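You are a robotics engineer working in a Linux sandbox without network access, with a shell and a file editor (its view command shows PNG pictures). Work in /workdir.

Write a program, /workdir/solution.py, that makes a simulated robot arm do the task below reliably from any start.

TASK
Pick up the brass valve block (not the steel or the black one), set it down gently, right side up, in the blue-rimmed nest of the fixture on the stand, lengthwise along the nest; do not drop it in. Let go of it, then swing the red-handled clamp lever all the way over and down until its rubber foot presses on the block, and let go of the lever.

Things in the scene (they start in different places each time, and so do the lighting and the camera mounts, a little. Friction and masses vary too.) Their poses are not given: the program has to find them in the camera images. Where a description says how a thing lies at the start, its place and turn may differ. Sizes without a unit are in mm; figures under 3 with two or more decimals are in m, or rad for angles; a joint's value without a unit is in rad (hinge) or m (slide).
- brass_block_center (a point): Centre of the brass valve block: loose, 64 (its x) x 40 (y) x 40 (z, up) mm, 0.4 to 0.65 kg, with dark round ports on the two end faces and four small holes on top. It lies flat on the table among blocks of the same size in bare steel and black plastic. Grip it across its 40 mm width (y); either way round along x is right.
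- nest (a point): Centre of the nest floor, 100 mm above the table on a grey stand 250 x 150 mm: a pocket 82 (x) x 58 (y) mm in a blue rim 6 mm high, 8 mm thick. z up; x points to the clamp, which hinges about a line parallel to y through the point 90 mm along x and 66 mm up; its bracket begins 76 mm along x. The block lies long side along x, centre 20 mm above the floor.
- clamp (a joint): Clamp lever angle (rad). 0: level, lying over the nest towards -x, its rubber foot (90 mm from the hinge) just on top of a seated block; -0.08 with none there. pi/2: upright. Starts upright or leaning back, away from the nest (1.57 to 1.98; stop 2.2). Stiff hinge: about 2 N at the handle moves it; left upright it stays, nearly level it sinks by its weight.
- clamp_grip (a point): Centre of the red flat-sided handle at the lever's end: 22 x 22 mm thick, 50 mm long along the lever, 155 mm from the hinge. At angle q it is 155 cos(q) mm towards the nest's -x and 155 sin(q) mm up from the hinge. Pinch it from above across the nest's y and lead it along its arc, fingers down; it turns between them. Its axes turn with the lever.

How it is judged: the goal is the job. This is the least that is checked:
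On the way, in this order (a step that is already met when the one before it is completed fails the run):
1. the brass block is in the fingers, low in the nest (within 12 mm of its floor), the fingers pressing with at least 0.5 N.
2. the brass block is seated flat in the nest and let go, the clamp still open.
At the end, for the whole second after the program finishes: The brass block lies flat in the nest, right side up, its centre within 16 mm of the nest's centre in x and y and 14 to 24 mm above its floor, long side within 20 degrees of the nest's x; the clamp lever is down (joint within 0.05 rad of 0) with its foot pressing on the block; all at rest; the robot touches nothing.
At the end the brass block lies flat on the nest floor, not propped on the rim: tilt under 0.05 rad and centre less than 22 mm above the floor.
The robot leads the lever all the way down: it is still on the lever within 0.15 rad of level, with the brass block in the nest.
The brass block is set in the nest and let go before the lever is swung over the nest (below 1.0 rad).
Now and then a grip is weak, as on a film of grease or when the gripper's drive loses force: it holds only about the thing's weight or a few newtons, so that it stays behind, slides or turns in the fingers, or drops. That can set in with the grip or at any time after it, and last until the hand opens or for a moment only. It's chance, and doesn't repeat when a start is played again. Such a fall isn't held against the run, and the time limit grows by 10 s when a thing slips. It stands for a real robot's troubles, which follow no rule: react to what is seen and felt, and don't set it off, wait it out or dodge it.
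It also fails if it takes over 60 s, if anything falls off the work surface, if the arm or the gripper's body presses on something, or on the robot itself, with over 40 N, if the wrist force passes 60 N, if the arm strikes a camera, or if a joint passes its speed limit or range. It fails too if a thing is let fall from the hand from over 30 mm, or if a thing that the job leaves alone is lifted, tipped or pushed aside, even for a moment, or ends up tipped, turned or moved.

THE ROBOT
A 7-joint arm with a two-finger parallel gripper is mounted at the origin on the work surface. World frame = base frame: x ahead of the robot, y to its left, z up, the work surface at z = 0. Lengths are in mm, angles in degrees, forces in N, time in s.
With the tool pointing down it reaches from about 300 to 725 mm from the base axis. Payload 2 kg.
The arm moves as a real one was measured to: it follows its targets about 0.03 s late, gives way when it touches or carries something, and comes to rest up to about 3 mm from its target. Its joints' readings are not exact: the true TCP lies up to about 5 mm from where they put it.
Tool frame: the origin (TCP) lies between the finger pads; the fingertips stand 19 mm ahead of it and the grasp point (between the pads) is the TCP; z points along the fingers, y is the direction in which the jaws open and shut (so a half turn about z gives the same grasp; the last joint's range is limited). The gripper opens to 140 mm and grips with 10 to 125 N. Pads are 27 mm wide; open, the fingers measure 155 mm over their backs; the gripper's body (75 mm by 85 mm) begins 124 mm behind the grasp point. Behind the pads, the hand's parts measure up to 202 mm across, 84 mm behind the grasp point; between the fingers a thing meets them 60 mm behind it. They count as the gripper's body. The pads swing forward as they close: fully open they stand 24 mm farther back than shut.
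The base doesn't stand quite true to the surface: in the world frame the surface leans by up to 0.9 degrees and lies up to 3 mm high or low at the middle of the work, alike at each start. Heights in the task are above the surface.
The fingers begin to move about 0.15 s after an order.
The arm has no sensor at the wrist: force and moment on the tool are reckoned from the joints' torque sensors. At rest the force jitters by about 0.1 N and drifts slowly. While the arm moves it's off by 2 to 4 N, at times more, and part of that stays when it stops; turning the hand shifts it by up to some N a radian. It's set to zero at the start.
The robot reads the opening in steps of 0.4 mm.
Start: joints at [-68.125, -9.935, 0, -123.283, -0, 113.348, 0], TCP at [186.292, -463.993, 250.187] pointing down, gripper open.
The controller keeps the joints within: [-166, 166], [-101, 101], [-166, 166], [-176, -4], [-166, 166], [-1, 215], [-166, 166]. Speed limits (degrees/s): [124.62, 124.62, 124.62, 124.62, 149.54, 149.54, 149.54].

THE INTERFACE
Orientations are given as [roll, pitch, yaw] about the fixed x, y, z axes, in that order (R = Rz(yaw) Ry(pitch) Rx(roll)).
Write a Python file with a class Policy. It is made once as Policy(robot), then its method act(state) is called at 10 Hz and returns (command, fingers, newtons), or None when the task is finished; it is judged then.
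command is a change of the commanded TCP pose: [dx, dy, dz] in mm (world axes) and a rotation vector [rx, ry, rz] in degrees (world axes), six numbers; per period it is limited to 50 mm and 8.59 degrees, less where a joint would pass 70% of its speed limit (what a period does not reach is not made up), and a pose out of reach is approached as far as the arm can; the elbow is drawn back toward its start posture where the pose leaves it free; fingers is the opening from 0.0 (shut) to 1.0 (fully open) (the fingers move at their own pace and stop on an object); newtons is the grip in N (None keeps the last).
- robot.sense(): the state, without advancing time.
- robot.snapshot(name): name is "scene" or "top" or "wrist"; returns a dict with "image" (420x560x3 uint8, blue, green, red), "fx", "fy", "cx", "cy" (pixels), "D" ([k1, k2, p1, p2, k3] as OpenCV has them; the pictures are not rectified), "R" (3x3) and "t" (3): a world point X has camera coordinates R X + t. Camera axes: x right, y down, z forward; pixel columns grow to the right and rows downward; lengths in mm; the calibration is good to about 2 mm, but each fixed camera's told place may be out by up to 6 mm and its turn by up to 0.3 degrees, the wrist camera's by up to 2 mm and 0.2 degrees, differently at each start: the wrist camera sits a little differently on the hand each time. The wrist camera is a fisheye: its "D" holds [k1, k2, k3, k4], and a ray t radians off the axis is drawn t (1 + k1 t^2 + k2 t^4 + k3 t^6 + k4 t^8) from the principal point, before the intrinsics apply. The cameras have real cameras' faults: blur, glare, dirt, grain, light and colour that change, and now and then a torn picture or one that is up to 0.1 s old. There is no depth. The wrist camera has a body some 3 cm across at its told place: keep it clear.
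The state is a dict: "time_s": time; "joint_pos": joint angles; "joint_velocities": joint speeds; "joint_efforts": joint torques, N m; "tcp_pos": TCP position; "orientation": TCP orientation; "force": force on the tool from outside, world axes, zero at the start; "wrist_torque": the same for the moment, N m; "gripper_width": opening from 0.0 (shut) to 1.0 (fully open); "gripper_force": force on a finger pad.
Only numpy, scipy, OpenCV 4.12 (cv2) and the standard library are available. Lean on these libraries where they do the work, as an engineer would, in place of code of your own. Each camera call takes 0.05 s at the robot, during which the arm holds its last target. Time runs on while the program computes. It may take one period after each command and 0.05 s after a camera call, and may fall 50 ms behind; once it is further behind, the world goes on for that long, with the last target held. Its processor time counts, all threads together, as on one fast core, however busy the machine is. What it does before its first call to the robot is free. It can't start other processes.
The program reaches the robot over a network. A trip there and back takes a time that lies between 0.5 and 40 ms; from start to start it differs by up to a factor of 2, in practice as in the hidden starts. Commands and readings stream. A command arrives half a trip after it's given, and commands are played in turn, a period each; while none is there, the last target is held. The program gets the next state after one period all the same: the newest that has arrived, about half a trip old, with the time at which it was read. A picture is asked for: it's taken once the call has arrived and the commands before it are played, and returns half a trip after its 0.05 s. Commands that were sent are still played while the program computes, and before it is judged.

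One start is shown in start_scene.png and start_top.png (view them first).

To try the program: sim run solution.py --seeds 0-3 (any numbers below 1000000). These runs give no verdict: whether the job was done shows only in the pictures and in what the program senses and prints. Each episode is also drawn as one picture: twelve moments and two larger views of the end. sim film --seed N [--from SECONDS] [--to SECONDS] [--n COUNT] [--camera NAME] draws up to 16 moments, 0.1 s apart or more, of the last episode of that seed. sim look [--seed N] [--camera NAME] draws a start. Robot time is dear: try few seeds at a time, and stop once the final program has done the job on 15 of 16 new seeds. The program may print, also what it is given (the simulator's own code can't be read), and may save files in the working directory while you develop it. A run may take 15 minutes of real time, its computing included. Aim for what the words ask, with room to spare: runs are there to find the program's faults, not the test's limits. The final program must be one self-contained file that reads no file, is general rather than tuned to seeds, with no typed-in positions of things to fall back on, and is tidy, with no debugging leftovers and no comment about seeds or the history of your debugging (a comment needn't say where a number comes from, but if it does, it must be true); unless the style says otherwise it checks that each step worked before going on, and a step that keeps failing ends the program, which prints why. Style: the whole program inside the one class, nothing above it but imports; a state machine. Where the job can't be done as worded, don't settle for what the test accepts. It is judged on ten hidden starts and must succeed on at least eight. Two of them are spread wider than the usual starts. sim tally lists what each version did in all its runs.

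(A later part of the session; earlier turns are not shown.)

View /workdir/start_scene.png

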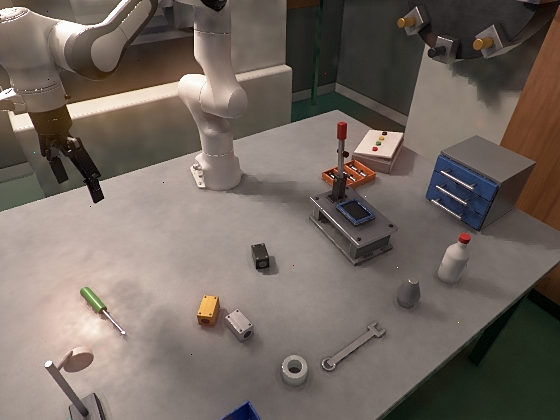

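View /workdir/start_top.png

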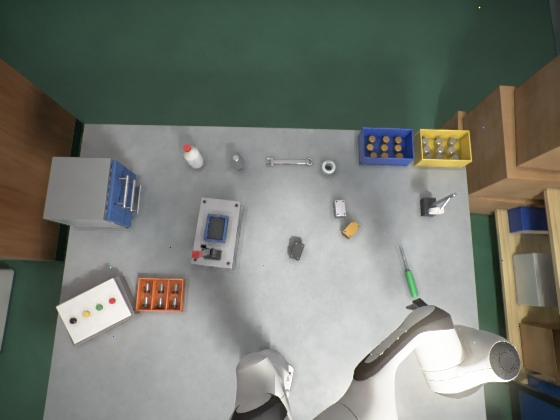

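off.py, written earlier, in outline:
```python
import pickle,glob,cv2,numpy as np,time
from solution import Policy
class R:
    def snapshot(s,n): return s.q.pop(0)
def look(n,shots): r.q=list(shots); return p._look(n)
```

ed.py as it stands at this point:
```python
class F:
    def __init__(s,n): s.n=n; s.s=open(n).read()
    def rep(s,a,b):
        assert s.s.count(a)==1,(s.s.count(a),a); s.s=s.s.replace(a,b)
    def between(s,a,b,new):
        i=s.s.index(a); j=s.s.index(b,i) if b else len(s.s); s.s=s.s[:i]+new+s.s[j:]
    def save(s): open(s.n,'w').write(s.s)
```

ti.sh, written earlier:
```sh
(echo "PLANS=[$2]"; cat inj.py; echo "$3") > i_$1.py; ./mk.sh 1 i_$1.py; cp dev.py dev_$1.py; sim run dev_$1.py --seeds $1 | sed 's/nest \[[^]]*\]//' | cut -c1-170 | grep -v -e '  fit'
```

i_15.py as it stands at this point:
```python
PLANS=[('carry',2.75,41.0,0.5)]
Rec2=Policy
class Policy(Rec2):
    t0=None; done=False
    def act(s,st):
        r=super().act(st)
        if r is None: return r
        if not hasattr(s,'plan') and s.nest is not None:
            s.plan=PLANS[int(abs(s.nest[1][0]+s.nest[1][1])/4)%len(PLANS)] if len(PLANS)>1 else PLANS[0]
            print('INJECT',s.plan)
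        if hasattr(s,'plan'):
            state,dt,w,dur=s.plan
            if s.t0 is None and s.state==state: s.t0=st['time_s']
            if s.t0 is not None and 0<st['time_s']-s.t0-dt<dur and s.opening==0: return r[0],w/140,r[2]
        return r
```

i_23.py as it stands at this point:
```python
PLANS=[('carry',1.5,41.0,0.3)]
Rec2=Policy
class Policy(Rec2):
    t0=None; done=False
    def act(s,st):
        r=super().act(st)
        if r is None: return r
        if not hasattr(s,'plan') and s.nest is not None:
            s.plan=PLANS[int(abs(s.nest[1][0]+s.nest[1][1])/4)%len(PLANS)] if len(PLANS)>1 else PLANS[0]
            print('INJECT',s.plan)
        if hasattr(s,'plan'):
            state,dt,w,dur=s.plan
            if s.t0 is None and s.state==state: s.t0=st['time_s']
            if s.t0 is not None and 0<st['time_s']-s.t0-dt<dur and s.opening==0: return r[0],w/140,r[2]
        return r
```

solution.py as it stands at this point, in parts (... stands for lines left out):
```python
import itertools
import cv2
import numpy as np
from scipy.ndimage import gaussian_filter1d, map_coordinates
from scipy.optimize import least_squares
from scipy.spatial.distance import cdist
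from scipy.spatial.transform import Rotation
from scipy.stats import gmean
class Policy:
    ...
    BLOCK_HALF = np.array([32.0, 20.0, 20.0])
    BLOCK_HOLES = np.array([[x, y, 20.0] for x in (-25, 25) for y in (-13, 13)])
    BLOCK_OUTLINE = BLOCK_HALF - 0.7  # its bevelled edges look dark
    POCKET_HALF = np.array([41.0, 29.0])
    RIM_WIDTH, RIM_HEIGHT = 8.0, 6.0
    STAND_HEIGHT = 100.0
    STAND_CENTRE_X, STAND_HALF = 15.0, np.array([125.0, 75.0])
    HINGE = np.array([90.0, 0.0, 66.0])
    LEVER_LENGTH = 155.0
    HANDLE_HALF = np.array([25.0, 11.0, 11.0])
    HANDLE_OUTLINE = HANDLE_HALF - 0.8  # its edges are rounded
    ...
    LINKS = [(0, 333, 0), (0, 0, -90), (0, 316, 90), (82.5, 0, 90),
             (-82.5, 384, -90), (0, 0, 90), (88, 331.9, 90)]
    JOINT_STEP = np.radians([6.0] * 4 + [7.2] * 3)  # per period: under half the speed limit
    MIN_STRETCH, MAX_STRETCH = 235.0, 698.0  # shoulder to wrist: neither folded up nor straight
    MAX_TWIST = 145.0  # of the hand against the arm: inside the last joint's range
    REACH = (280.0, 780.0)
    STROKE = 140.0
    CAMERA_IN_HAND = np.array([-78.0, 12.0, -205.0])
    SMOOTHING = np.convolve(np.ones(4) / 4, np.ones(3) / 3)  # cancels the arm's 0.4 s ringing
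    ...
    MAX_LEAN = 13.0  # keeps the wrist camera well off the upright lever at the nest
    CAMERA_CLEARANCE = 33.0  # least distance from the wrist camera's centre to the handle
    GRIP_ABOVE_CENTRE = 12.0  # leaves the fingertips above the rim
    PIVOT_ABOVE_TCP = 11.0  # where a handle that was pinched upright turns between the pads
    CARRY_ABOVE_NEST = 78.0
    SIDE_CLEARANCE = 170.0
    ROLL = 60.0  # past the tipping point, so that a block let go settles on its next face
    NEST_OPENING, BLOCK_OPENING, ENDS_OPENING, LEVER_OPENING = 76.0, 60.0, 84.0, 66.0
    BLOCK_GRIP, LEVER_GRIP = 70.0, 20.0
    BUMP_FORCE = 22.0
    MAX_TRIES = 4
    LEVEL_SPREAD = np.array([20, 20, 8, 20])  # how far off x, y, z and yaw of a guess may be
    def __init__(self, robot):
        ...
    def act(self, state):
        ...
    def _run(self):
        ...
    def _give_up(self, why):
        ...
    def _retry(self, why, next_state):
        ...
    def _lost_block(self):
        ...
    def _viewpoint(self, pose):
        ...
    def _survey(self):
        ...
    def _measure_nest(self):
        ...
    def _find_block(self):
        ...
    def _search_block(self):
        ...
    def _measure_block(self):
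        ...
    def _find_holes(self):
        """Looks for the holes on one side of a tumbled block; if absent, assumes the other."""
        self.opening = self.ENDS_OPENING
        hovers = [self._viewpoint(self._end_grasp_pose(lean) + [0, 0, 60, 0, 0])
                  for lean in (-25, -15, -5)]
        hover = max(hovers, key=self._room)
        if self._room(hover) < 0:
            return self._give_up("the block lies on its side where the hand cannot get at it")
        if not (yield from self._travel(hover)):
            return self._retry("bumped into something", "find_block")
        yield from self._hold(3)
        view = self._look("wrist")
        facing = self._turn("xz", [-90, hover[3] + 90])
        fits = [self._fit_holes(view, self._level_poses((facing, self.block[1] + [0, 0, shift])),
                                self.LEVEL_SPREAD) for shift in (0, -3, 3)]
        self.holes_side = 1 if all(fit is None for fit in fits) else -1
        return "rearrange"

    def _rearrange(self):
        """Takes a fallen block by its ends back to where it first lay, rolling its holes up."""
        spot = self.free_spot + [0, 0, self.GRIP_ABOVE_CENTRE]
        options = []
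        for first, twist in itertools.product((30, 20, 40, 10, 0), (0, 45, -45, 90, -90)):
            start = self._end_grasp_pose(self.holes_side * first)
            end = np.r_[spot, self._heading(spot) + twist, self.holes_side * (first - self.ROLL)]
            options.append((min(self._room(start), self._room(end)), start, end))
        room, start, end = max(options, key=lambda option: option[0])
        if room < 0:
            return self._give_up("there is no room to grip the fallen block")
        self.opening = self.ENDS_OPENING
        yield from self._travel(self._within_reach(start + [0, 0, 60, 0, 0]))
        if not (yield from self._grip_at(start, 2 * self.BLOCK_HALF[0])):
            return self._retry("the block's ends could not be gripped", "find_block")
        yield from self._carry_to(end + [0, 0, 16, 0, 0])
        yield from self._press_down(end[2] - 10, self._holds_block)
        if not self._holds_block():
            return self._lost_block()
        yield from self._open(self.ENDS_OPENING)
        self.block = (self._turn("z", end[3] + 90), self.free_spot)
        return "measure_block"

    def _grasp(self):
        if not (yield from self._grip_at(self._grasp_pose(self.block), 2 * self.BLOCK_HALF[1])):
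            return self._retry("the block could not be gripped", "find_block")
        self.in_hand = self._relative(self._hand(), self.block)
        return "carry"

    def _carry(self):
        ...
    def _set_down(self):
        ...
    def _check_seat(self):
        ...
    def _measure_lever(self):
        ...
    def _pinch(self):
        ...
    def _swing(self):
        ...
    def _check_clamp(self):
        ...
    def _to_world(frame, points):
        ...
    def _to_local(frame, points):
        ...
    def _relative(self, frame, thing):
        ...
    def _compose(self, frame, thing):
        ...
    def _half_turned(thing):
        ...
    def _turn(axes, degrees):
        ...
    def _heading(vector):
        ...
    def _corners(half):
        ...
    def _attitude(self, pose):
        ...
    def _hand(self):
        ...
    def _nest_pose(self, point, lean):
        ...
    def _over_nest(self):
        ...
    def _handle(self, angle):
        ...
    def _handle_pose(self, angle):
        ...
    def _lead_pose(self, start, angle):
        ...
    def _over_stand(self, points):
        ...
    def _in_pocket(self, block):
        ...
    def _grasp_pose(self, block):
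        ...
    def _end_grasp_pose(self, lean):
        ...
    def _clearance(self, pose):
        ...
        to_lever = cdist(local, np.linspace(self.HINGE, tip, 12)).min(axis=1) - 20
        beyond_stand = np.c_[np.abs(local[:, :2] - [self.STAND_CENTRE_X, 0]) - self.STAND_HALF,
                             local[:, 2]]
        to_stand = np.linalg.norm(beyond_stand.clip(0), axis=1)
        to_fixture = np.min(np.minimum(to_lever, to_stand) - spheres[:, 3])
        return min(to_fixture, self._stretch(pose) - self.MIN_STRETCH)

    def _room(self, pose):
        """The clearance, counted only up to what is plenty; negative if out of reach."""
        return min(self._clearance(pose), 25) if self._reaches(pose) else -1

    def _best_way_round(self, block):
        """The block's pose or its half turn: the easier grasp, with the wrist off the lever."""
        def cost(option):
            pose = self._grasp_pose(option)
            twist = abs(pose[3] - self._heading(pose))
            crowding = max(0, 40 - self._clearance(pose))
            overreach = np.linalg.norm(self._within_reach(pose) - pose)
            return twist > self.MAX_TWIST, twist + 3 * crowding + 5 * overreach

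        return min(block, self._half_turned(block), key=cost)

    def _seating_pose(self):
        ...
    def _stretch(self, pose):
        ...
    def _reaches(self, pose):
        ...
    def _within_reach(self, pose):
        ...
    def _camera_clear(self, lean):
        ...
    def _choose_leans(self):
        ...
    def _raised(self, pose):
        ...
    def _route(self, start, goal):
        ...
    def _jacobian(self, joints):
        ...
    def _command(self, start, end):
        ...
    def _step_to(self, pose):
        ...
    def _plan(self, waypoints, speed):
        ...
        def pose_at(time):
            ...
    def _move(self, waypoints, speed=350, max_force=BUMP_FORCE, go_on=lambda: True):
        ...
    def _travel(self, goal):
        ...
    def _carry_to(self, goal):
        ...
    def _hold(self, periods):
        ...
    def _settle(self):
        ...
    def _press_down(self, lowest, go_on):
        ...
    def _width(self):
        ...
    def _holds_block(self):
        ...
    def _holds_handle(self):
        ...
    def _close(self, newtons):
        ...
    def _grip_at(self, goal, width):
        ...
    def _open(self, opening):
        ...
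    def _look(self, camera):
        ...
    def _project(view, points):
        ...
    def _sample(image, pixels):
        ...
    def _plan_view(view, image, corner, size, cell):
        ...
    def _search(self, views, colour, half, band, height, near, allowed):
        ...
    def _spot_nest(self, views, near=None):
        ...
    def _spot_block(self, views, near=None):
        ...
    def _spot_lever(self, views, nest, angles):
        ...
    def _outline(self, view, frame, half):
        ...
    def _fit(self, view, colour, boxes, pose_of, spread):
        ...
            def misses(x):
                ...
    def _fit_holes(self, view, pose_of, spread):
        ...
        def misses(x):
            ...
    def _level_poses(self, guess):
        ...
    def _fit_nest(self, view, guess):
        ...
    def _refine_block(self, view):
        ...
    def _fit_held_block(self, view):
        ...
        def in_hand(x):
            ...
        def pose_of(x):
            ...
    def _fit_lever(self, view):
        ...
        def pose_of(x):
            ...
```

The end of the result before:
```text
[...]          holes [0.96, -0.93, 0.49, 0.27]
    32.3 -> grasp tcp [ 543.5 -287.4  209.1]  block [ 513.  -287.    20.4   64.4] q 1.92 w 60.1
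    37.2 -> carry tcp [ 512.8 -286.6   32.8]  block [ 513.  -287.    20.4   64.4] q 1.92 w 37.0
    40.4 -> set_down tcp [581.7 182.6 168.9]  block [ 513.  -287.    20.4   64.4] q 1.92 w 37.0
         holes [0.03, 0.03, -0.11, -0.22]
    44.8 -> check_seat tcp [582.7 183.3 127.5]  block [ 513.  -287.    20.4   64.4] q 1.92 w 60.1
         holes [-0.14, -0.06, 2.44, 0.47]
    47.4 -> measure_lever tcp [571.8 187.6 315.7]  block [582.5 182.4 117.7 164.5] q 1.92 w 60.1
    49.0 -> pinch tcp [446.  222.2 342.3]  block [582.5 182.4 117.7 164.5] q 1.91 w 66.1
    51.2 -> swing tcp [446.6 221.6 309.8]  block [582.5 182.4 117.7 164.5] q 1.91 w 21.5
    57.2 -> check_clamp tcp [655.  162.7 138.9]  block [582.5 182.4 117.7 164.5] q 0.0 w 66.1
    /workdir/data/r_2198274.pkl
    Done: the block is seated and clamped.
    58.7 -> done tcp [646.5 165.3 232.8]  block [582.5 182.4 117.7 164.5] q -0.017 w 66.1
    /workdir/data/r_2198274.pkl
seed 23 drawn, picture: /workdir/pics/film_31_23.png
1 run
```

```bash
cd /workdir; cat > tj.py <<'E'
from off import *
import sys
L,tr=pickle.load(open(sys.argv[1],'rb'))
for s,st,po in tr[::3]:
    if float(sys.argv[2])<st['time_s']<float(sys.argv[3]): print(s,round(st['time_s'],1),po,st['tcp_pos'],st['joint_pos'].round(),st['force'],round(st['gripper_width']*140,1))
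E
python3 tj.py data/r_2198274.pkl 21 30; echo; python3 tj.py data/r_2197639.pkl 37 43.2;  python3 - <<'E'
import pickle,cv2,numpy as np
L,tr=pickle.load(open('data/r_2197639.pkl','rb'))
I=[l['shots'][0]['image'] for l in L[5:11]]
cv2.imwrite('a.png',np.vstack([np.hstack(I[k:k+3]) for k in (0,3)]))
E
sim film --seed 15 --from 28 --to 43.5 --n 16
```

View /workdir/a.png

```text
rearrange 21.3 [586.7  55.1  32.1  76.5   0. ] [586.7  55.1  32.2] [   4.   20.    1. -119.   -1.  139.  -70.] [-11.    1.2   2.1] 76.0
rearrange 21.6 [586.7  55.1  34.2  76.5   0. ] [586.9  55.4  32.8] [   4.   20.    1. -119.   -1.  139.  -71.] [-10.8   1.4   4.9] 60.9
rearrange 21.9 [586.7  55.1  71.7  76.5   0. ] [587.2  54.9  40.2] [   4.   20.    1. -119.   -1.  138.  -71.] [-8.7  1.3 -7.6] 60.9
rearrange 22.2 [586.3  51.6 140.3  75.4  -0.6] [587.7  55.  108.2] [   4.   13.    1. -117.   -0.  130.  -71.] [-11.5   1.4  -4.5] 60.9
rearrange 22.5 [581.7  16.4 171.8  65.   -6.5] [586.1  38.8 163.1] [   3.    8.   -0. -115.    3.  124.  -70.] [-9.6  4.6 -3.2] 60.9
rearrange 22.8 [574.  -43.2 173.2  47.3 -16.6] [578.5 -19.4 170.7] [  -3.    3.   -4. -122.   14.  130.  -70.] [-8.7  3.5 -5.3] 60.9
rearrange 23.1 [ 566.1 -103.9  173.2   29.3  -26.8] [569.5 -79.7 170.5] [  -7.   -3.   -7. -133.   27.  141.  -71.] [-6.6  4.5 -4.3] 60.9
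rearrange 23.4 [ 558.9 -159.4  173.2   12.9  -36.1] [ 560.  -138.7  169.7] [  -9.   -7.  -10. -142.   45.  154.  -76.] [-6.1  5.6 -4.6] 60.9
rearrange 23.7 [ 554.2 -195.4  173.2    2.2  -42.2] [ 552.5 -182.8  168.6] [  -7.   -8.  -12. -146.   69.  165.  -89.] [-4.1  5.1 -4.4] 60.9
rearrange 24.0 [ 551.4 -217.1  173.2   -4.2  -45.9] [ 547.9 -207.2  168.7] [  -6.   -8.  -13. -146.   92.  169. -106.] [-3.7  2.9 -4.1] 60.9
rearrange 24.3 [ 549.2 -234.2  173.2   -9.3  -48.7] [ 546.1 -225.3  168.7] [  -8.   -6.  -12. -144.  112.  171. -121.] [-3.1  5.8 -4.9] 60.9
rearrange 24.6 [ 547.  -250.9  173.2  -14.3  -51.6] [ 543.8 -241.6  168.4] [ -13.   -5.   -8. -142.  130.  171. -137.] [-2.2  4.9 -4.7] 60.9
rearrange 24.9 [ 544.6 -269.5  173.2  -19.8  -54.7] [ 541.7 -258.6  168.5] [ -19.   -5.   -5. -141.  148.  170. -152.] [-3.3  4.9 -3.5] 60.9
rearrange 25.2 [ 541.7 -291.9  163.1  -26.4  -58.5] [ 540.5 -277.4  168.5] [ -31.   -4.    4. -141.  163.  166. -166.] [-2.5  3.5 -4.1] 60.9
rearrange 25.5 [ 540.5 -301.1  107.7  -29.1  -60. ] [ 539.7 -283.8  164.9] [ -57.   -4.   30. -142.  164.  164. -166.] [-2.2  4.1 -2.3] 60.9
rearrange 25.8 [ 540.5 -301.1   57.   -29.1  -60. ] [ 539.5 -285.1  154.6] [ -83.   -4.   56. -143.  165.  162. -166.] [-3.1  3.8 -2. ] 60.9
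rearrange 26.1 [ 540.5 -301.1   48.6  -29.1  -60. ] [ 539.  -286.2  142.7] [-107.   -4.   80. -143.  165.  160. -166.] [-2.6  2.7 -3.2] 60.9
rearrange 26.4 [ 540.5 -301.1   44.7  -29.1  -60. ] [ 539.8 -286.   139.9] [-114.   -5.   87. -143.  165.  159. -165.] [-2.9  2.9 -3.4] 60.9
rearrange 26.7 [ 540.5 -301.1   40.8  -29.1  -60. ] [ 540.2 -285.2  135.9] [-117.  -11.   91. -144.  162.  157. -155.] [-3.3  4.1 -3.4] 60.9
rearrange 27.0 [ 540.5 -301.1   36.9  -29.1  -60. ] [ 539.8 -286.4  132.2] [-118.  -18.   93. -145.  158.  154. -147.] [-3.9  4.8 -3.8] 60.9
rearrange 27.3 [ 540.5 -301.1   33.   -29.1  -60. ] [ 540.2 -286.8  127.9] [-118.  -24.   94. -146.  155.  151. -138.] [-3.7  4.3 -3.5] 60.9
rearrange 27.6 [ 540.5 -301.1   29.1  -29.1  -60. ] [ 540.5 -286.8  123.9] [-117.  -30.   95. -147.  154.  148. -132.] [-3.9  4.2 -4. ] 60.9
rearrange 27.9 [ 540.5 -301.1   25.2  -29.1  -60. ] [ 540.6 -286.5  119.9] [-117.  -34.   96. -147.  154.  146. -128.] [-3.1  3.9 -3.8] 60.9
rearrange 28.2 [ 540.5 -301.1   22.6  -29.1  -60. ] [ 540.7 -285.8  116.1] [-117.  -37.   97. -148.  153.  144. -125.] [-3.6  3.7 -4.4] 60.9
measure_block 28.5 [ 540.5 -301.1   24.9  -29.1  -60. ] [ 542.9 -287.9  118. ] [-117.  -39.   97. -148.  153.  143. -123.] [-2.7  2.7  0.2] 83.9
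measure_block 28.8 [ 540.5 -301.1   63.7  -29.1  -60. ] [ 543.8 -289.3  133.3] [-115.  -39.   94. -148.  151.  144. -121.] [-3.   3.1 -2.3] 60.1
measure_block 29.1 [ 540.5 -301.1  135.1  -28.9  -59.9] [ 544.5 -289.   198.9] [-102.  -36.   79. -147.  139.  151. -113.] [-2.   3.4 -0.2] 60.1
measure_block 29.4 [ 540.5 -301.1  171.3  -25.1  -57.2] [ 544.2 -286.4  258.9] [ -90.  -34.   65. -147.  121.  155. -102.] [-3.1  4.4  1.8] 60.1
measure_block 29.7 [ 540.5 -301.1  173.2  -16.8  -51.3] [ 542.8 -287.   268.6] [ -86.  -30.   56. -145.  101.  151.  -94.] [-2.   3.4 -0.5] 60.1
measure_block 30.0 [ 540.5 -301.1  173.2   -5.8  -43.7] [ 542.7 -285.8  268.3] [ -85.  -24.   50. -141.   79.  144.  -87.] [-5.4  4.4 -0. ] 60.1

find_holes 37.0 [ 392.2 -341.7   92.   -47.2  -25. ] [ 391.9 -341.3   98.8] [ -51.   -8.    9. -158.  -13.  175.   18.] [-2.5  0.7  1.9] 83.9
rearrange 37.5 [ 392.2 -341.7  115.6  -47.2  -24.8] [ 392.6 -342.4  103.5] [ -50.   -8.    8. -158.  -12.  174.   17.] [-1.9  0.5  0.2] 83.9
rearrange 37.8 [ 392.2 -341.7  165.2  -47.2  -19.6] [ 392.1 -341.9  153.2] [ -45.  -16.    5. -155.   -6.  162.   12.] [-0.6  0.6  0.8] 83.9
rearrange 38.1 [ 392.2 -341.7  173.   -47.2   -6.1] [ 388.8 -339.9  180.4] [ -43.  -14.    2. -142.   -2.  142.    8.] [-0.9 -0.2  2.6] 83.9
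rearrange 38.4 [ 392.2 -341.7  173.   -47.2    8.5] [ 389.9 -340.7  178.1] [ -43.   -2.    1. -125.    0.  121.    6.] [-1.3 -0.2  1.4] 83.9
rearrange 38.7 [ 392.2 -341.7  171.   -47.2   21.6] [ 390.2 -340.1  177.5] [ -43.   12.    1. -106.    1.  102.    5.] [-2.8  0.8  2.8] 83.9
rearrange 39.0 [ 392.2 -341.7  132.3  -47.2   29.2] [ 391.  -340.9  162.4] [-43.  25.   1. -91.   2.  88.   4.] [ 0.6 -0.7  3.1] 83.9
rearrange 39.3 [ 392.2 -341.7   93.9  -47.2   30. ] [ 391.8 -341.7  109.5] [-43.  32.   1. -88.   2.  90.   4.] [-1.7 -0.2  1.2] 83.9
rearrange 39.6 [ 392.2 -341.7   88.4  -47.2   30. ] [ 391.9 -341.8   98.7] [-43.  32.   1. -89.   2.  91.   4.] [-1.9  0.6  2.9] 83.9
rearrange 39.9 [ 392.2 -341.7   75.   -47.2   30. ] [ 391.7 -341.6   88.5] [-43.  33.   1. -89.   2.  92.   4.] [-2.1  0.1  3.7] 83.9
rearrange 40.2 [ 392.2 -341.7   72.   -47.2   30. ] [ 391.8 -341.7   79.5] [-43.  33.   1. -90.   2.  93.   4.] [-1.1 -0.5  3.3] 83.9
rearrange 40.5 [ 392.2 -341.7   72.   -47.2   30. ] [ 391.9 -341.8   79. ] [-43.  33.   1. -90.   2.  93.   4.] [-1.1 -0.6  3.7] 83.9
rearrange 40.8 [ 392.2 -341.7   72.   -47.2   30. ] [ 391.8 -341.9   70.9] [-43.  34.   1. -90.   2.  94.   4.] [-0.6 -1.   2.6] 83.9
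rearrange 41.1 [ 392.2 -341.7   65.4  -47.2   30. ] [ 392.  -341.9   70.9] [-43.  34.   1. -90.   2.  94.   4.] [-0.4 -0.8  3.4] 83.9
rearrange 41.4 [ 392.2 -341.7   44.7  -47.2   30. ] [ 391.7 -341.7   54.8] [-43.  35.   1. -91.   2.  96.   4.] [-1.2 -0.3  3.2] 83.9
rearrange 41.7 [ 392.2 -341.7   32.7  -47.2   30. ] [ 391.9 -341.7   35.4] [-43.  37.   1. -91.   2.  98.   4.] [-0.9  0.5  2.1] 83.9
rearrange 42.0 [ 392.2 -341.7   32.   -47.2   30. ] [ 392.1 -341.8   32.1] [-43.  37.   1. -91.   2.  98.   4.] [-0.9  0.6  2.7] 83.9
rearrange 42.3 [ 392.2 -341.7   32.   -47.2   30. ] [ 392.  -341.8   32.1] [-43.  37.   1. -91.   2.  98.   4.] [-1.   0.6  2.6] 83.9
rearrange 42.6 [ 392.2 -341.7   32.   -47.2   30. ] [ 392.1 -341.8   32.1] [-43.  37.   1. -91.   2.  98.   4.] [-1.1  0.8  2.6] 26.1
find_block 42.9 [ 392.2 -341.7   32.   -47.2   30. ] [ 392.1 -341.7   32.1] [-43.  37.   1. -91.   2.  98.   4.] [-1.1  0.8  2.8] 0.0
picture: /workdir/pics/part_1_15.png
```

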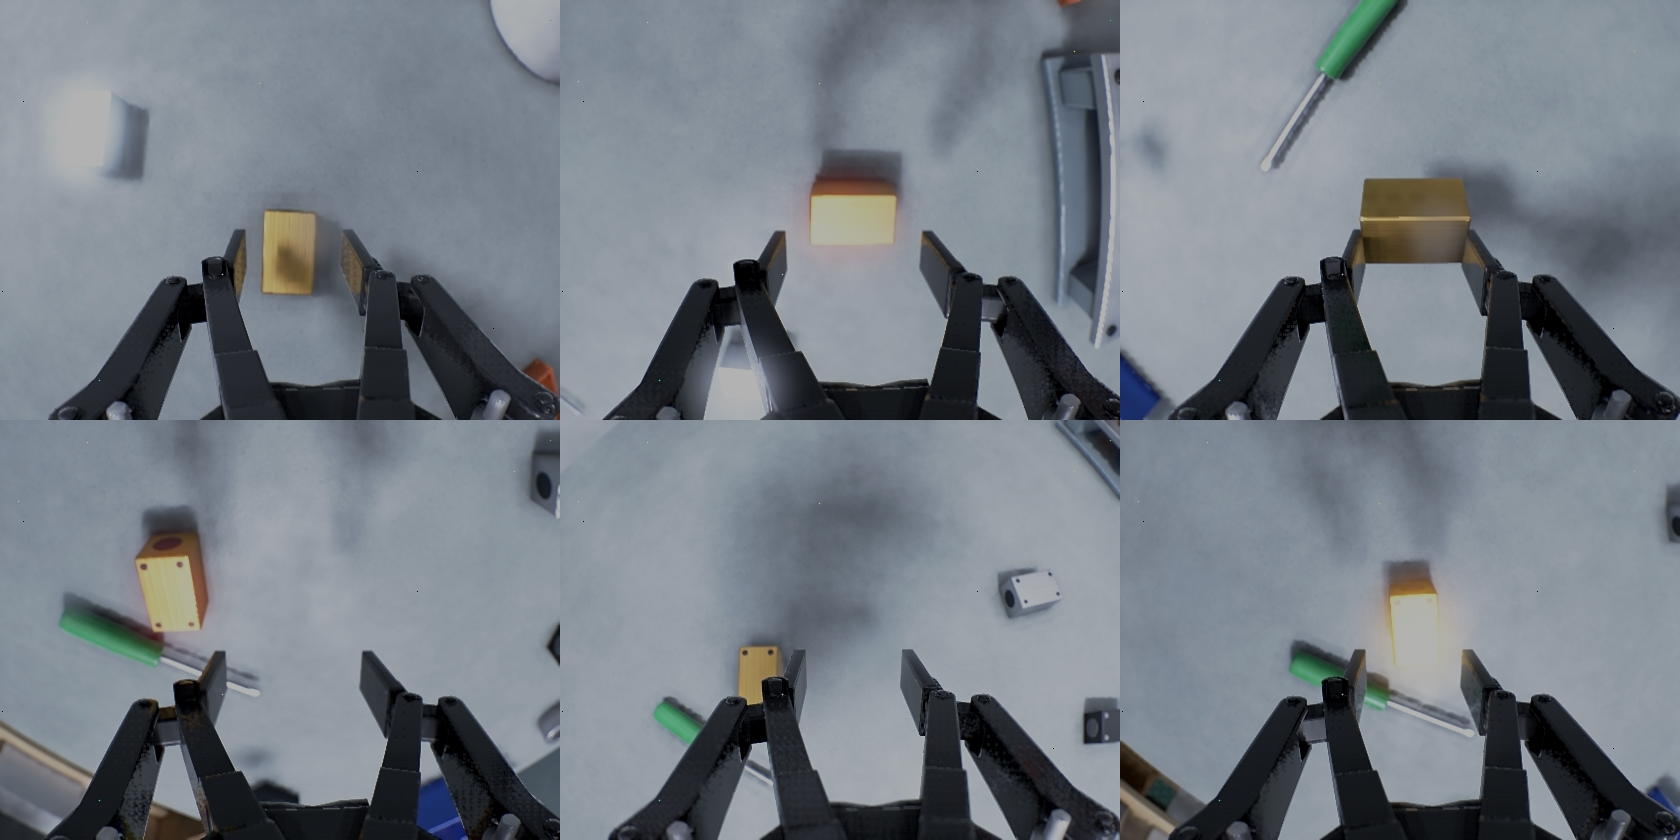

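```bash
cd /workdir; python3 - <<'E'
from ed import F
f=F('solution.py')
f.between("        yield from self._carry_to(end +","    def _grasp(",'''        yield from self._carry_to(end + [0, 0, 16, 0, 0])
        yield from self._settle()
        landed = yield from self._press_down(end[2] - 14, self._holds_block)
        if not self._holds_block():
            return self._lost_block()
        if not landed:
            return self._give_up("the table was not felt under the block")
        yield from self._open(self.ENDS_OPENING)
        yield from self._move([self._within_reach(self.pose + [0, 0, 70, 0, 0])], speed=200)
        self.block = (self._turn("z", end[3] + 90), self.free_spot)
        return "measure_block"

''')
f.between("    def _room(","    def _best_way_round",'''    def _room(self, pose):
        """The clearance, counted only up to what is plenty; negative if the arm can't get there."""
        inward_lean = -pose[4] * np.cos(np.radians(pose[3] - self._heading(pose)))
        if inward_lean > self.MAX_INWARD_LEAN or not self._reaches(pose):
            return -1
        return min(self._clearance(pose), 25)

''')
f.rep("    REACH = ","    MAX_INWARD_LEAN = 16.0  # beyond it the wrist straightens and its joints flip\n    REACH = ")
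f.rep('''        facing = self._turn("xz"''','''        if self._fit_holes(view, self._level_poses(self.block), self.LEVEL_SPREAD) is not None:
            self.known_upright = True  # glare had hidden the holes on top
            return "measure_block"
        facing = self._turn("xz"''')
f.rep("(0, 45, -45, 90, -90)","(90, -90, 70, -70, 45, -45)")
f.save()
E
sed -i 's/if r is None or (st.*/if r is None or (st["time_s"]>69.8):/' wrap.py
bash ti.sh 15 "('carry',2.75,41.0,0.5)"; bash ti.sh 23 "('carry',1.5,41.0,0.3)"
```

```text
seed 15: stopped at 60.00 s: out of time (60.0 s, 0.23 s of it while the program computed)
  peaks (forces smoothed over 0.04 s; joint_speed as a share of its limit): {'wrist_N': 8.08, 'joint_speed': 0.54}
  printed:
    0.0 -> survey tcp [ 186.  -463.4  249.4] nest None block None q None w 139.9
    0.1 -> measure_nest tcp [ 186.  -463.4  249.4]  block [ 380. -328.   20.   50.] q 1.8 w 139.9
    INJECT ('carry', 2.75, 41.0, 0.5)
    3.8 -> measure_block tcp [504.9 299.  176.9]  block [ 380. -328.   20. -130.] q 1.8 w 76.0
         holes [-0.14, -0.07, 0.59, 0.25]
    7.4 -> grasp tcp [ 379.8 -328.2   91.8]  block [ 377.2 -323.5   20.6 -133.7] q 1.8 w 60.1
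    10.3 -> carry tcp [ 377.8 -324.4   34.4]  block [ 377.2 -323.5   20.6 -133.7] q 1.8 w 37.0
    13.9 s, carry: the block slipped out; going on with find_block.
    13.9 -> find_block tcp [500.5 300.1 172.7]  block [ 377.2 -323.5   20.6 -133.7] q 1.8 w 8.3
    14.6 -> measure_block tcp [502.1 299.6 171.9]  block [372.  64.  20.  60.] q 1.8 w 60.1
         holes None
    17.7 s, measure_block: the block is not right side up; going on with find_holes.
    17.7 -> find_holes tcp [372.3  63.4  92. ]  block [378.1  64.4  19.8  60.2] q 1.8 w 60.1
         holes None
         holes None
         holes None
         holes None
    20.7 -> rearrange tcp [377.8  63.4  92.1]  block [378.1  64.4  19.8  60.2] q 1.8 w 83.9
    32.7 -> measure_block tcp [ 378.7 -323.6  105.7]  block [ 377.2 -323.5   20.6  -40.6] q 1.8 w 83.9
         holes None
    35.7 s, measure_block: the block is not right side up; going on with find_holes.
    35.7 -> find_holes tcp [ 377.8 -322.2  115.7]  block [ 377.5 -328.9   20.   -45.2] q 1.8 w 60.1
         holes None
         holes None
         holes None
         holes None
    38.8 -> rearrange tcp [ 378.1 -328.3   95.1]  block [ 377.5 -328.9   20.   -45.2] q 1.8 w 83.9
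    50.2 -> measure_block tcp [ 378.8 -324.1   99.8]  block [ 377.2 -323.5   20.6  -40.6] q 1.8 w 83.9
         holes None
    53.1 s, measure_block: the block's outline is not clear; going on with measure_block.
         holes [-0.97, 1.04, 1.58, 0.74]
    55.2 -> grasp tcp [ 359.3 -321.1   94.3]  block [ 375.2 -322.6   21.5  -39.4] q 1.8 w 60.1
    59.3 -> carry tcp [ 375.8 -323.3   34.5]  block [ 375.2 -322.6   21.5  -39.4] q 1.8 w 37.0
seed 15 drawn, picture: /workdir/pics/film_32_15.png
1 run
seed 23: stopped at 60.00 s: out of time (60.0 s, 0.22 s of it while the program computed)
  peaks (forces smoothed over 0.04 s; joint_speed as a share of its limit): {'wrist_N': 12.83, 'joint_speed': 0.51}
  printed:
    0.0 -> survey tcp [ 186.  -463.4  249.3] nest None block None q None w 139.9
    0.1 -> measure_nest tcp [ 186.  -463.4  249.3]  block [ 540. -304.   20.  -40.] q 1.92 w 139.9
    INJECT ('carry', 1.5, 41.0, 0.3)
    3.6 -> measure_block tcp [584.7 174.8 176.9]  block [ 540. -304.   20.  -40.] q 1.92 w 76.0
         holes [0.18, 0.05, 1.76, -0.8]
    6.3 -> grasp tcp [ 540.1 -304.4   91.7]  block [ 540.5 -301.1   21.9  -39.2] q 1.92 w 60.1
    9.2 -> carry tcp [ 541.2 -301.5   35.1]  block [ 540.5 -301.1   21.9  -39.2] q 1.92 w 37.0
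    11.4 s, carry: the block slipped out; going on with find_block.
    11.4 -> find_block tcp [542.2  37.2 173.3]  block [ 540.5 -301.1   21.9  -39.2] q 1.92 w 8.3
    12.1 -> measure_block tcp [546.5  43.6 172.4]  block [588.  56.  20. -10.] q 1.92 w 60.1
         holes None
    13.5 s, measure_block: the block is not right side up; going on with find_holes.
    13.5 -> find_holes tcp [588.2  54.7 121.7]  block [587.   55.1  20.1 -13.9] q 1.92 w 60.1
         holes None
         holes None
         holes None
         holes None
    16.6 -> rearrange tcp [587.4  53.5  91.7]  block [587.   55.1  20.1 -13.9] q 1.92 w 83.9
    27.9 -> measure_block tcp [ 542.3 -301.2  103.5]  block [ 540.5 -301.1   21.9  -29.1] q 1.92 w 83.9
         holes None
    31.4 s, measure_block: the block's outline is not clear; going on with measure_block.
         holes [-0.17, 0.99, 1.43, -0.37]
    34.1 -> grasp tcp [ 528.7 -287.3  135.7]  block [ 539.7 -300.7   21.2  -29.4] q 1.92 w 60.1
    38.6 -> carry tcp [ 540.4 -300.6   34.2]  block [ 539.7 -300.7   21.2  -29.4] q 1.92 w 37.0
    41.7 -> set_down tcp [583.1 182.2 170.5]  block [ 539.7 -300.7   21.2  -29.4] q 1.92 w 37.0
         holes [2.01, 0.11, -0.06, 0.74]
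    46.3 -> check_seat tcp [580.1 183.5 128. ]  block [ 539.7 -300.7   21.2  -29.4] q 1.92 w 60.1
         holes [-0.3, 0.01, 2.28, 0.63]
    48.9 -> measure_lever tcp [570.7 187.2 316. ]  block [581.2 182.1 117.7 164.3] q 1.92 w 60.1
    50.5 -> pinch tcp [444.9 221.7 342.6]  block [581.2 182.1 117.7 164.3] q 1.911 w 66.1
    52.7 -> swing tcp [446.5 221.6 309.7]  block [581.2 182.1 117.7 164.3] q 1.911 w 21.5
    58.7 -> check_clamp tcp [655.  162.7 138.9]  block [581.2 182.1 117.7 164.3] q 0.0 w 66.1
seed 23 drawn, picture: /workdir/pics/film_33_23.png
1 run
```

```bash
cd /workdir; cat solution.py | sed -n 1,520p; python3 -m pyflakes solution.py 2>/dev/null; awk 'length>100{print FILENAME": "FNR}' solution.py
```

```text
import itertools

import cv2
import numpy as np
from scipy.ndimage import gaussian_filter1d, map_coordinates
from scipy.optimize import least_squares
from scipy.spatial.distance import cdist
from scipy.spatial.transform import Rotation
from scipy.stats import gmean


class Policy:
    """Puts the brass block into the nest and closes the clamp on it.

    A state machine: each state is a generator method that yields one arm command per
    period and returns the name of the next state.

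    Lengths are in mm. A hand pose is [x, y, z, yaw, lean], angles in degrees; a positive
    lean tips the top of the hand away from the wrist camera's side. The pose of a thing
    is a pair (rotation matrix, centre).
    """

    # The things.
    BLOCK_HALF = np.array([32.0, 20.0, 20.0])
    BLOCK_HOLES = np.array([[x, y, 20.0] for x in (-25, 25) for y in (-13, 13)])
    BLOCK_OUTLINE = BLOCK_HALF - 0.7  # its bevelled edges look dark
    POCKET_HALF = np.array([41.0, 29.0])
    RIM_WIDTH, RIM_HEIGHT = 8.0, 6.0
    STAND_HEIGHT = 100.0
    STAND_CENTRE_X, STAND_HALF = 15.0, np.array([125.0, 75.0])
    HINGE = np.array([90.0, 0.0, 66.0])
    LEVER_LENGTH = 155.0
    HANDLE_HALF = np.array([25.0, 11.0, 11.0])
    HANDLE_OUTLINE = HANDLE_HALF - 0.8  # its edges are rounded

    # The robot. Links are modified Denavit-Hartenberg rows (a, d, alpha).
    LINKS = [(0, 333, 0), (0, 0, -90), (0, 316, 90), (82.5, 0, 90),
             (-82.5, 384, -90), (0, 0, 90), (88, 331.9, 90)]
    JOINT_STEP = np.radians([6.0] * 4 + [7.2] * 3)  # per period: under half the speed limit
    MIN_STRETCH, MAX_STRETCH = 235.0, 698.0  # shoulder to wrist: neither folded up nor straight
    MAX_TWIST = 145.0  # of the hand against the arm: inside the last joint's range
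    MAX_INWARD_LEAN = 16.0  # beyond it the wrist straightens and its joints flip
    REACH = (280.0, 780.0)
    STROKE = 140.0
    CAMERA_IN_HAND = np.array([-78.0, 12.0, -205.0])
    SMOOTHING = np.convolve(np.ones(4) / 4, np.ones(3) / 3)  # cancels the arm's 0.4 s ringing

    # The plan.
    MAX_LEAN = 13.0  # keeps the wrist camera well off the upright lever at the nest
    CAMERA_CLEARANCE = 33.0  # least distance from the wrist camera's centre to the handle
    GRIP_ABOVE_CENTRE = 12.0  # leaves the fingertips above the rim
    PIVOT_ABOVE_TCP = 11.0  # where a handle that was pinched upright turns between the pads
    CARRY_ABOVE_NEST = 78.0
    SIDE_CLEARANCE = 170.0
    ROLL = 60.0  # past the tipping point, so that a block let go settles on its next face
    NEST_OPENING, BLOCK_OPENING, ENDS_OPENING, LEVER_OPENING = 76.0, 60.0, 84.0, 66.0
    BLOCK_GRIP, LEVER_GRIP = 70.0, 20.0
    BUMP_FORCE = 22.0
    MAX_TRIES = 4
    LEVEL_SPREAD = np.array([20, 20, 8, 20])  # how far off x, y, z and yaw of a guess may be

    def __init__(self, robot):
        cv2.setNumThreads(1)
        self.robot = robot
        self.sensed = None
        self.pose = self.home = None  # where the hand is meant to be, and where it started
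        self.opening, self.grip = self.NEST_OPENING, self.BLOCK_GRIP
        self.nest = self.block = self.in_hand = self.lever = None
        self.lean, self.lever_lean = self.MAX_LEAN, 0.0
        self.known_upright = True
        self.holes_side = 0  # +1 away from the wrist camera, -1 towards it, 0 on top
        self.free_spot = None  # where the block first lay
        self.tries = {}
        self.state = "survey"
        self.machine = self._run()

    def act(self, state):
        self.sensed = state
        command = next(self.machine, None)
        if command is None:
            return None
        return command, self.opening / self.STROKE, self.grip

    def _run(self):
        states = {
            "survey": self._survey,
            "measure_nest": self._measure_nest,
            "find_block": self._find_block,
            "search_block": self._search_block,
            "measure_block": self._measure_block,
            "find_holes": self._find_holes,
            "rearrange": self._rearrange,
            "grasp": self._grasp,
            "carry": self._carry,
            "set_down": self._set_down,
            "check_seat": self._check_seat,
            "measure_lever": self._measure_lever,
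            "pinch": self._pinch,
            "swing": self._swing,
            "check_clamp": self._check_clamp,
        }
        self.pose = self.home = np.r_[self.sensed["tcp_pos"], self.sensed["orientation"][2], 0.0]
        while self.state in states:
            self.state = yield from states[self.state]()
        if self.state == "done":
            print("Done: the block is seated and clamped.")

    def _give_up(self, why):
        print(f"Giving up in state '{self.state}': {why}.")
        return "failed"

    def _retry(self, why, next_state):
        """Counts a failure of the present state and gives up if there were too many."""
        self.tries[self.state] = self.tries.get(self.state, 0) + 1
        if self.tries[self.state] >= self.MAX_TRIES:
            return self._give_up(why)
        print(f"{self.sensed['time_s']:.1f} s, {self.state}: {why}; going on with {next_state}.")
        return next_state

    def _lost_block(self):
        self.known_upright = False
        return self._retry("the block slipped out", "find_block")

    def _viewpoint(self, pose):
        """A safe viewing pose near pose, varied when a look is repeated to move glare away."""
        repeat = self.tries.get(self.state, 0) % 3
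        lean = min(pose[4], self.MAX_LEAN - 10 * repeat)
        pose = np.r_[pose[:2], pose[2] + 20 * repeat, pose[3], lean]
        while self._clearance(pose) < 12 and pose[2] < self._over_nest()[2]:
            pose[2] += 10
        return self._within_reach(pose)

    # ------------------------------------------------------------------ states

    def _survey(self):
        """Finds the nest, the lever and the block roughly, with the fixed cameras."""
        yield from self._hold(1)
        views = [self._look("top"), self._look("scene")]
        self.nest = self._spot_nest(views)
        if self.nest is None:
            return self._retry("no blue nest in sight", "survey")
        angles = np.arange(1.4, 2.2, 0.02)
        options = [(*self._spot_lever(views, nest, angles), nest)
                   for nest in (self.nest, self._half_turned(self.nest))]
        _, self.lever, self.nest = max(options, key=lambda option: option[0])
        self.block = self._spot_block(views)
        self._choose_leans()
        return "measure_nest"

    def _measure_nest(self):
        """Measures the nest from the pose from which the block will be lowered."""
        if not (yield from self._travel(self._viewpoint(self._over_nest()))):
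            return self._retry("bumped into something", "measure_nest")
        yield from self._hold(3)
        view = self._look("wrist")
        nest = self._spot_nest([view], near=self.nest)
        nest = nest and self._fit_nest(view, nest)
        if nest is None:
            return self._retry("the rim is not clear in the wrist camera", "measure_nest")
        self.nest = nest
        return "search_block" if self.block is None else "measure_block"

    def _find_block(self):
        """Opens the hand, rises and looks for the block below."""
        yield from self._open(max(self.BLOCK_OPENING, self._width() + 4))
        yield from self._move([self._raised(self.pose)], speed=200)
        yield from self._hold(3)
        self.block = self._spot_block([self._look("wrist")])
        return "search_block" if self.block is None else "measure_block"

    def _search_block(self):
        """Takes the arm out of the fixed cameras' way and looks for the block everywhere."""
        yield from self._travel(self.home)
        self.block = self._spot_block([self._look("top"), self._look("scene")])
        if self.block is None:
            return self._retry("no brass block in sight", "search_block")
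        return "measure_block"

    def _measure_block(self):
        """Measures the block from just above it and checks that it is right side up."""
        self.opening = self.BLOCK_OPENING
        self.block = self._best_way_round(self.block)
        hover = self._viewpoint(self._grasp_pose(self.block) + [0, 0, 60, 0, 0])
        if not (yield from self._travel(hover)):
            return self._retry("bumped into something", "find_block")
        yield from self._hold(3)
        view = self._look("wrist")
        rough = self._spot_block([view], near=self.block)
        if rough is None:
            again = "search_block" if self.tries.get(self.state) else "measure_block"
            return self._retry("the block is not seen below the hand", again)
        self.block = rough
        if not self._refine_block(view):
            return self._retry("the block's outline is not clear", "measure_block")
        if self.free_spot is None:
            self.free_spot = self.block[1]
        if not self.known_upright:
            return self._retry("the block is not right side up", "find_holes")
        moved = np.linalg.norm(self.block[1] - self.free_spot) > 20
        if moved and self._clearance(self._grasp_pose(self.block)) < 0:
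            self.holes_side = 0
            return self._retry("there is no room to grip the block across", "rearrange")
        return "grasp"

    def _find_holes(self):
        """Looks for the holes on one side of a tumbled block; if absent, assumes the other."""
        self.opening = self.ENDS_OPENING
        hovers = [self._viewpoint(self._end_grasp_pose(lean) + [0, 0, 60, 0, 0])
                  for lean in (-25, -15, -5)]
        hover = max(hovers, key=self._room)
        if self._room(hover) < 0:
            return self._give_up("the block lies on its side where the hand cannot get at it")
        if not (yield from self._travel(hover)):
            return self._retry("bumped into something", "find_block")
        yield from self._hold(3)
        view = self._look("wrist")
        if self._fit_holes(view, self._level_poses(self.block), self.LEVEL_SPREAD) is not None:
            self.known_upright = True  # glare had hidden the holes on top
            return "measure_block"
        facing = self._turn("xz", [-90, hover[3] + 90])
        fits = [self._fit_holes(view, self._level_poses((facing, self.block[1] + [0, 0, shift])),
                                self.LEVEL_SPREAD) for shift in (0, -3, 3)]
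        self.holes_side = 1 if all(fit is None for fit in fits) else -1
        return "rearrange"

    def _rearrange(self):
        """Takes a fallen block by its ends back to where it first lay, rolling its holes up."""
        spot = self.free_spot + [0, 0, self.GRIP_ABOVE_CENTRE]
        options = []
        for first, twist in itertools.product((30, 20, 40, 10, 0), (90, -90, 70, -70, 45, -45)):
            start = self._end_grasp_pose(self.holes_side * first)
            end = np.r_[spot, self._heading(spot) + twist, self.holes_side * (first - self.ROLL)]
            options.append((min(self._room(start), self._room(end)), start, end))
        room, start, end = max(options, key=lambda option: option[0])
        if room < 0:
            return self._give_up("there is no room to grip the fallen block")
        self.opening = self.ENDS_OPENING
        yield from self._travel(self._within_reach(start + [0, 0, 60, 0, 0]))
        if not (yield from self._grip_at(start, 2 * self.BLOCK_HALF[0])):
            return self._retry("the block's ends could not be gripped", "find_block")
        yield from self._carry_to(end + [0, 0, 16, 0, 0])
        yield from self._settle()
        landed = yield from self._press_down(end[2] - 14, self._holds_block)
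        if not self._holds_block():
            return self._lost_block()
        if not landed:
            return self._give_up("the table was not felt under the block")
        yield from self._open(self.ENDS_OPENING)
        yield from self._move([self._within_reach(self.pose + [0, 0, 70, 0, 0])], speed=200)
        self.block = (self._turn("z", end[3] + 90), self.free_spot)
        return "measure_block"

    def _grasp(self):
        if not (yield from self._grip_at(self._grasp_pose(self.block), 2 * self.BLOCK_HALF[1])):
            return self._retry("the block could not be gripped", "find_block")
        self.in_hand = self._relative(self._hand(), self.block)
        return "carry"

    def _carry(self):
        arrived = yield from self._carry_to(self._over_nest())
        if not self._holds_block():
            return self._lost_block()
        if not arrived:
            return self._retry("bumped into something", "carry")
        return "set_down"

    def _set_down(self):
        """Sees how the block sits in the fingers, lowers it until it is felt to land, lets go."""
        yield from self._hold(3)
        held = self._fit_held_block(self._look("wrist"))
        if not self._holds_block():
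            return self._lost_block()
        if held is not None:
            self.in_hand = held
        goal = self._seating_pose()
        yield from self._move([np.r_[goal[:2], self.pose[2], goal[3:]]], speed=60)
        yield from self._settle()
        yield from self._move([goal + [0, 0, 10, 0, 0]], speed=40, max_force=9,
                              go_on=self._holds_block)
        landed = yield from self._press_down(goal[2] - 9, self._holds_block)
        if not self._holds_block():
            return self._lost_block()
        if not landed:
            self.nest[1][2] -= 4
            yield from self._move([self._over_nest()], speed=120)
            return self._retry("the nest's floor was not felt", "set_down")
        centre = self._compose(self._hand(), self.in_hand)[1]
        landed_high = self._to_local(self.nest, centre)[2] > self.BLOCK_HALF[2] + 8
        yield from self._open(self.BLOCK_OPENING)
        if landed_high:
            self.known_upright = False
            return self._retry("the block came down askew", "find_block")
        return "check_seat"

    def _check_seat(self):
        yield from self._move([self._raised(self.pose)], speed=150)
        yield from self._hold(3)
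        view = self._look("wrist")
        seated = (self.nest[0], self._to_world(self.nest, [0, 0, self.BLOCK_HALF[2]]))
        self.block = self._spot_block([view], near=seated)
        if self.block is None:
            self.known_upright = False
            return self._retry("the block is not in the nest", "find_block")
        if not (self._refine_block(view) and self.known_upright and self._in_pocket(self.block)):
            return self._retry("the block is not seated", "measure_block")
        self.nest[1][2] = self.block[1][2] - self.BLOCK_HALF[2]
        yield from self._move([self._nest_pose([12, 0, 215], self.lever_lean)], speed=220)
        return "measure_lever"

    def _measure_lever(self):
        """Measures the lever's angle, with the open fingers astride the lever's plane."""
        self.opening = self.LEVER_OPENING
        above = [0, 0, 30 + 12 * self.tries.get(self.state, 0), 0, 0]
        yield from self._move([self._handle_pose(self.lever) + above], speed=180)
        yield from self._hold(3)
        angle = self._fit_lever(self._look("wrist"))
        if angle is None:
            return self._retry("the red handle is not clear in the wrist camera", "measure_lever")
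        self.lever = angle
        return "pinch"

    def _pinch(self):
        if not (yield from self._move([self._handle_pose(self.lever)], speed=100, max_force=14)):
            return self._retry("the fingers met something near the handle", "measure_lever")
        yield from self._settle()
        yield from self._close(self.LEVER_GRIP)
        if not self._holds_handle():
            yield from self._open(self.LEVER_OPENING)
            return self._retry("the fingers did not close on the handle", "measure_lever")
        return "swing"

    def _swing(self):
        """Leads the handle along its arc until the foot is felt on the block, and lets go."""
        start = self.lever
        top = max(start, 0.3)  # a lever that sank by itself is taken up and led down
        angles = np.r_[np.linspace(start, top, 5), np.linspace(top, 0.08, 40)]
        arc = [self._lead_pose(start, angle) for angle in angles]
        pressed = yield from self._move(arc, speed=90, go_on=self._holds_handle)
        if pressed:
            lowest = self._lead_pose(start, -0.14)[2]
            pressed = yield from self._press_down(lowest, self._holds_handle)
        x, _, z = self._to_local(self.nest, self.sensed["tcp_pos"]) - self.HINGE
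        self.lever = max(np.arctan2(z, -x), 0.0)
        yield from self._open(self.LEVER_OPENING)
        if not pressed:
            return self._retry("the handle slipped or stuck", "measure_lever")
        return "check_clamp"

    def _check_clamp(self):
        yield from self._move([self._handle_pose(0) + [0, 0, 70, 0, 0]], speed=150)
        yield from self._hold(3)
        angle = self._fit_lever(self._look("wrist"))
        if angle is None:
            return self._retry("the red handle is not clear in the wrist camera", "check_clamp")
        self.lever = angle
        if angle > 0.1:
            return self._retry("the lever is not down", "pinch")
        return "done"

    # ---------------------------------------------------------------- geometry

    @staticmethod
    def _to_world(frame, points):
        return np.asarray(points) @ frame[0].T + frame[1]

    @staticmethod
    def _to_local(frame, points):
        return (np.asarray(points) - frame[1]) @ frame[0]

    def _relative(self, frame, thing):
        return frame[0].T @ thing[0], self._to_local(frame, thing[1])

    def _compose(self, frame, thing):
        return frame[0] @ thing[0], self._to_world(frame, thing[1])

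    @staticmethod
    def _half_turned(thing):
        return thing[0] * [-1, -1, 1], thing[1]

    @staticmethod
    def _turn(axes, degrees):
        return Rotation.from_euler(axes, degrees, degrees=True).as_matrix()

    @staticmethod
    def _heading(vector):
        return np.degrees(np.arctan2(vector[1], vector[0]))

    @staticmethod
    def _corners(half):
        return np.array(list(itertools.product((-1, 1), repeat=3))) * half

    def _attitude(self, pose):
        return self._turn("xyz", [180, pose[4], pose[3]])

    def _hand(self):
        return self._turn("xyz", self.sensed["orientation"]), np.array(self.sensed["tcp_pos"])

    def _nest_pose(self, point, lean):
        """The hand at a point of the nest's frame, with the wrist camera towards the clamp."""
        return np.r_[self._to_world(self.nest, point), self._heading(-self.nest[0][:, 0]), lean]

    def _over_nest(self):
        return self._nest_pose([0, 0, self.CARRY_ABOVE_NEST], self.lean)

    def _handle(self, angle):
        """The handle's pose in the nest's frame."""
        turn = self._turn("y", np.degrees(angle))
        return turn, self.HINGE - self.LEVER_LENGTH * turn[:, 0]

    def _handle_pose(self, angle):
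        return self._nest_pose(self._handle(angle)[1], self.lever_lean)

    def _lead_pose(self, start, angle):
        """The hand pose that brings the lever to angle, if its handle was pinched at start."""
        rise = np.array([0, 0, self.PIVOT_ABOVE_TCP * np.sin(start)])
        pivot = self._to_local(self._handle(start), self._handle(start)[1] + rise)
        return self._nest_pose(self._to_world(self._handle(angle), pivot) - rise, self.lever_lean)

    def _over_stand(self, points):
        local = self._to_local(self.nest, points)[..., :2] - [self.STAND_CENTRE_X, 0]
        return np.all(np.abs(local) < self.STAND_HALF, axis=-1)

    def _in_pocket(self, block):
        corners = self._to_local(self.nest, self._to_world(block, self._corners(self.BLOCK_HALF)))
        return np.all(np.abs(corners[:, :2]) < self.POCKET_HALF + 0.5)

    def _grasp_pose(self, block):
        """The grasp across the block with the hand leaning towards the block's +x."""
        turn, centre = block
        bearing = self._heading(centre)
        twist = (self._heading(turn[:, 0]) - bearing + 180) % 360 - 180
        return np.r_[centre + [0, 0, self.GRIP_ABOVE_CENTRE], bearing + twist, self.lean]

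    def _end_grasp_pose(self, lean):
        """The grasp on the block's two ends."""
        turn, centre = self.block
        bearing = self._heading(centre)
        twist = (self._heading(turn[:, 1]) - bearing + 90) % 180 - 90
        return np.r_[centre + [0, 0, self.GRIP_ABOVE_CENTRE], bearing + twist, lean]

    def _clearance(self, pose):
        """The rough gap between the hand, taken as spheres, and the fixture or the arm itself."""
        half = self.opening / 2
        finger = np.array([[0, half - 4, 0, 14], [0, half - 4, -45, 14], [0, half + 6, -85, 25]])
        body = [[0, 0, -150, 50], [0, 0, -250, 100], [0, 0, -335, 100], [*self.CAMERA_IN_HAND, 22]]
        spheres = np.vstack([finger, finger * [1, -1, 1, 1], body])
        centres = self._to_world((self._attitude(pose), pose[:3]), spheres[:, :3])
        local = self._to_local(self.nest, centres)
        tip = self._to_world(self._handle(self.lever), [-self.HANDLE_HALF[0], 0, 0])
        to_lever = cdist(local, np.linspace(self.HINGE, tip, 12)).min(axis=1) - 20
        beyond_stand = np.c_[np.abs(local[:, :2] - [self.STAND_CENTRE_X, 0]) - self.STAND_HALF,
                             local[:, 2]]
        to_stand = np.linalg.norm(beyond_stand.clip(0), axis=1)
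        to_fixture = np.min(np.minimum(to_lever, to_stand) - spheres[:, 3])
        return min(to_fixture, self._stretch(pose) - self.MIN_STRETCH)

    def _room(self, pose):
        """The clearance, counted only up to what is plenty; negative if the arm can't get there."""
        inward_lean = -pose[4] * np.cos(np.radians(pose[3] - self._heading(pose)))
        if inward_lean > self.MAX_INWARD_LEAN or not self._reaches(pose):
            return -1
        return min(self._clearance(pose), 25)

    def _best_way_round(self, block):
        """The block's pose or its half turn: the easier grasp, with the wrist off the lever."""
        def cost(option):
            pose = self._grasp_pose(option)
            twist = abs(pose[3] - self._heading(pose))
            crowding = max(0, 40 - self._clearance(pose))
            overreach = np.linalg.norm(self._within_reach(pose) - pose)
            return twist > self.MAX_TWIST, twist + 3 * crowding + 5 * overreach

        return min(block, self._half_turned(block), key=cost)

    def _seating_pose(self):
        """The hand pose that puts the held block on the middle of the nest's floor."""
        pose = self._over_nest()
        block = self._compose((self._attitude(pose), np.zeros(3)), self.in_hand)
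        lowest = self._to_world(block, self._corners(self.BLOCK_HALF))[:, 2].min()
        pose[:3] = self.nest[1] - [*block[1][:2], lowest]
        return pose

    def _stretch(self, pose):
        """The distance from the shoulder to the wrist."""
        axis = self._attitude(pose)[:, 2]
        wrist = pose[:3] - self.LINKS[6][1] * axis - [0, 0, self.LINKS[0][1]]
        return np.hypot(wrist @ axis, np.linalg.norm(np.cross(wrist, axis)) - self.LINKS[6][0])

    def _reaches(self, pose):
        return self._stretch(pose) <= self.MAX_STRETCH

    def _within_reach(self, pose):
        """Draws a pose in until the arm is not overstretched, except where the lever is near."""
        pose = pose.copy()
        while not self._reaches(pose) and not self._over_stand(pose[:3]):
            pose[:2] *= 0.997
        return pose

    def _camera_clear(self, lean):
        """Whether the wrist camera misses the lever when the block is set down at this lean."""
        pose = self._nest_pose([0, 0, self.BLOCK_HALF[2] + self.GRIP_ABOVE_CENTRE], lean)
        camera = self._to_world((self._attitude(pose), pose[:3]), self.CAMERA_IN_HAND)
        handle = self._compose(self.nest, self._handle(max(self.lever - 0.08, np.pi / 2)))
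        return -self._to_local(handle, camera)[2] - self.HANDLE_HALF[2] > self.CAMERA_CLEARANCE

    def _choose_leans(self):
        """Leaning outwards costs reach: far from the base, lean only as much as is needed."""
        while self.lean > 0 and self._camera_clear(self.lean - 1):
            poses = [self._over_nest()]
            if self.block is not None:
                poses.append(self._grasp_pose(self._best_way_round(self.block)))
            if all(map(self._reaches, poses)):
                break
            self.lean -= 1
        while self.lever_lean > -20:
            if all(self._reaches(self._lead_pose(np.pi / 2, a) + [0, 0, 30, 0, 0])
                   for a in (0, 0.5, 1.0)):
                break
            self.lever_lean -= 2

solution.py: 671
solution.py: 675
solution.py: 679
solution.py: 718
solution.py: 720
solution.py: 796
solution.py: 847
```

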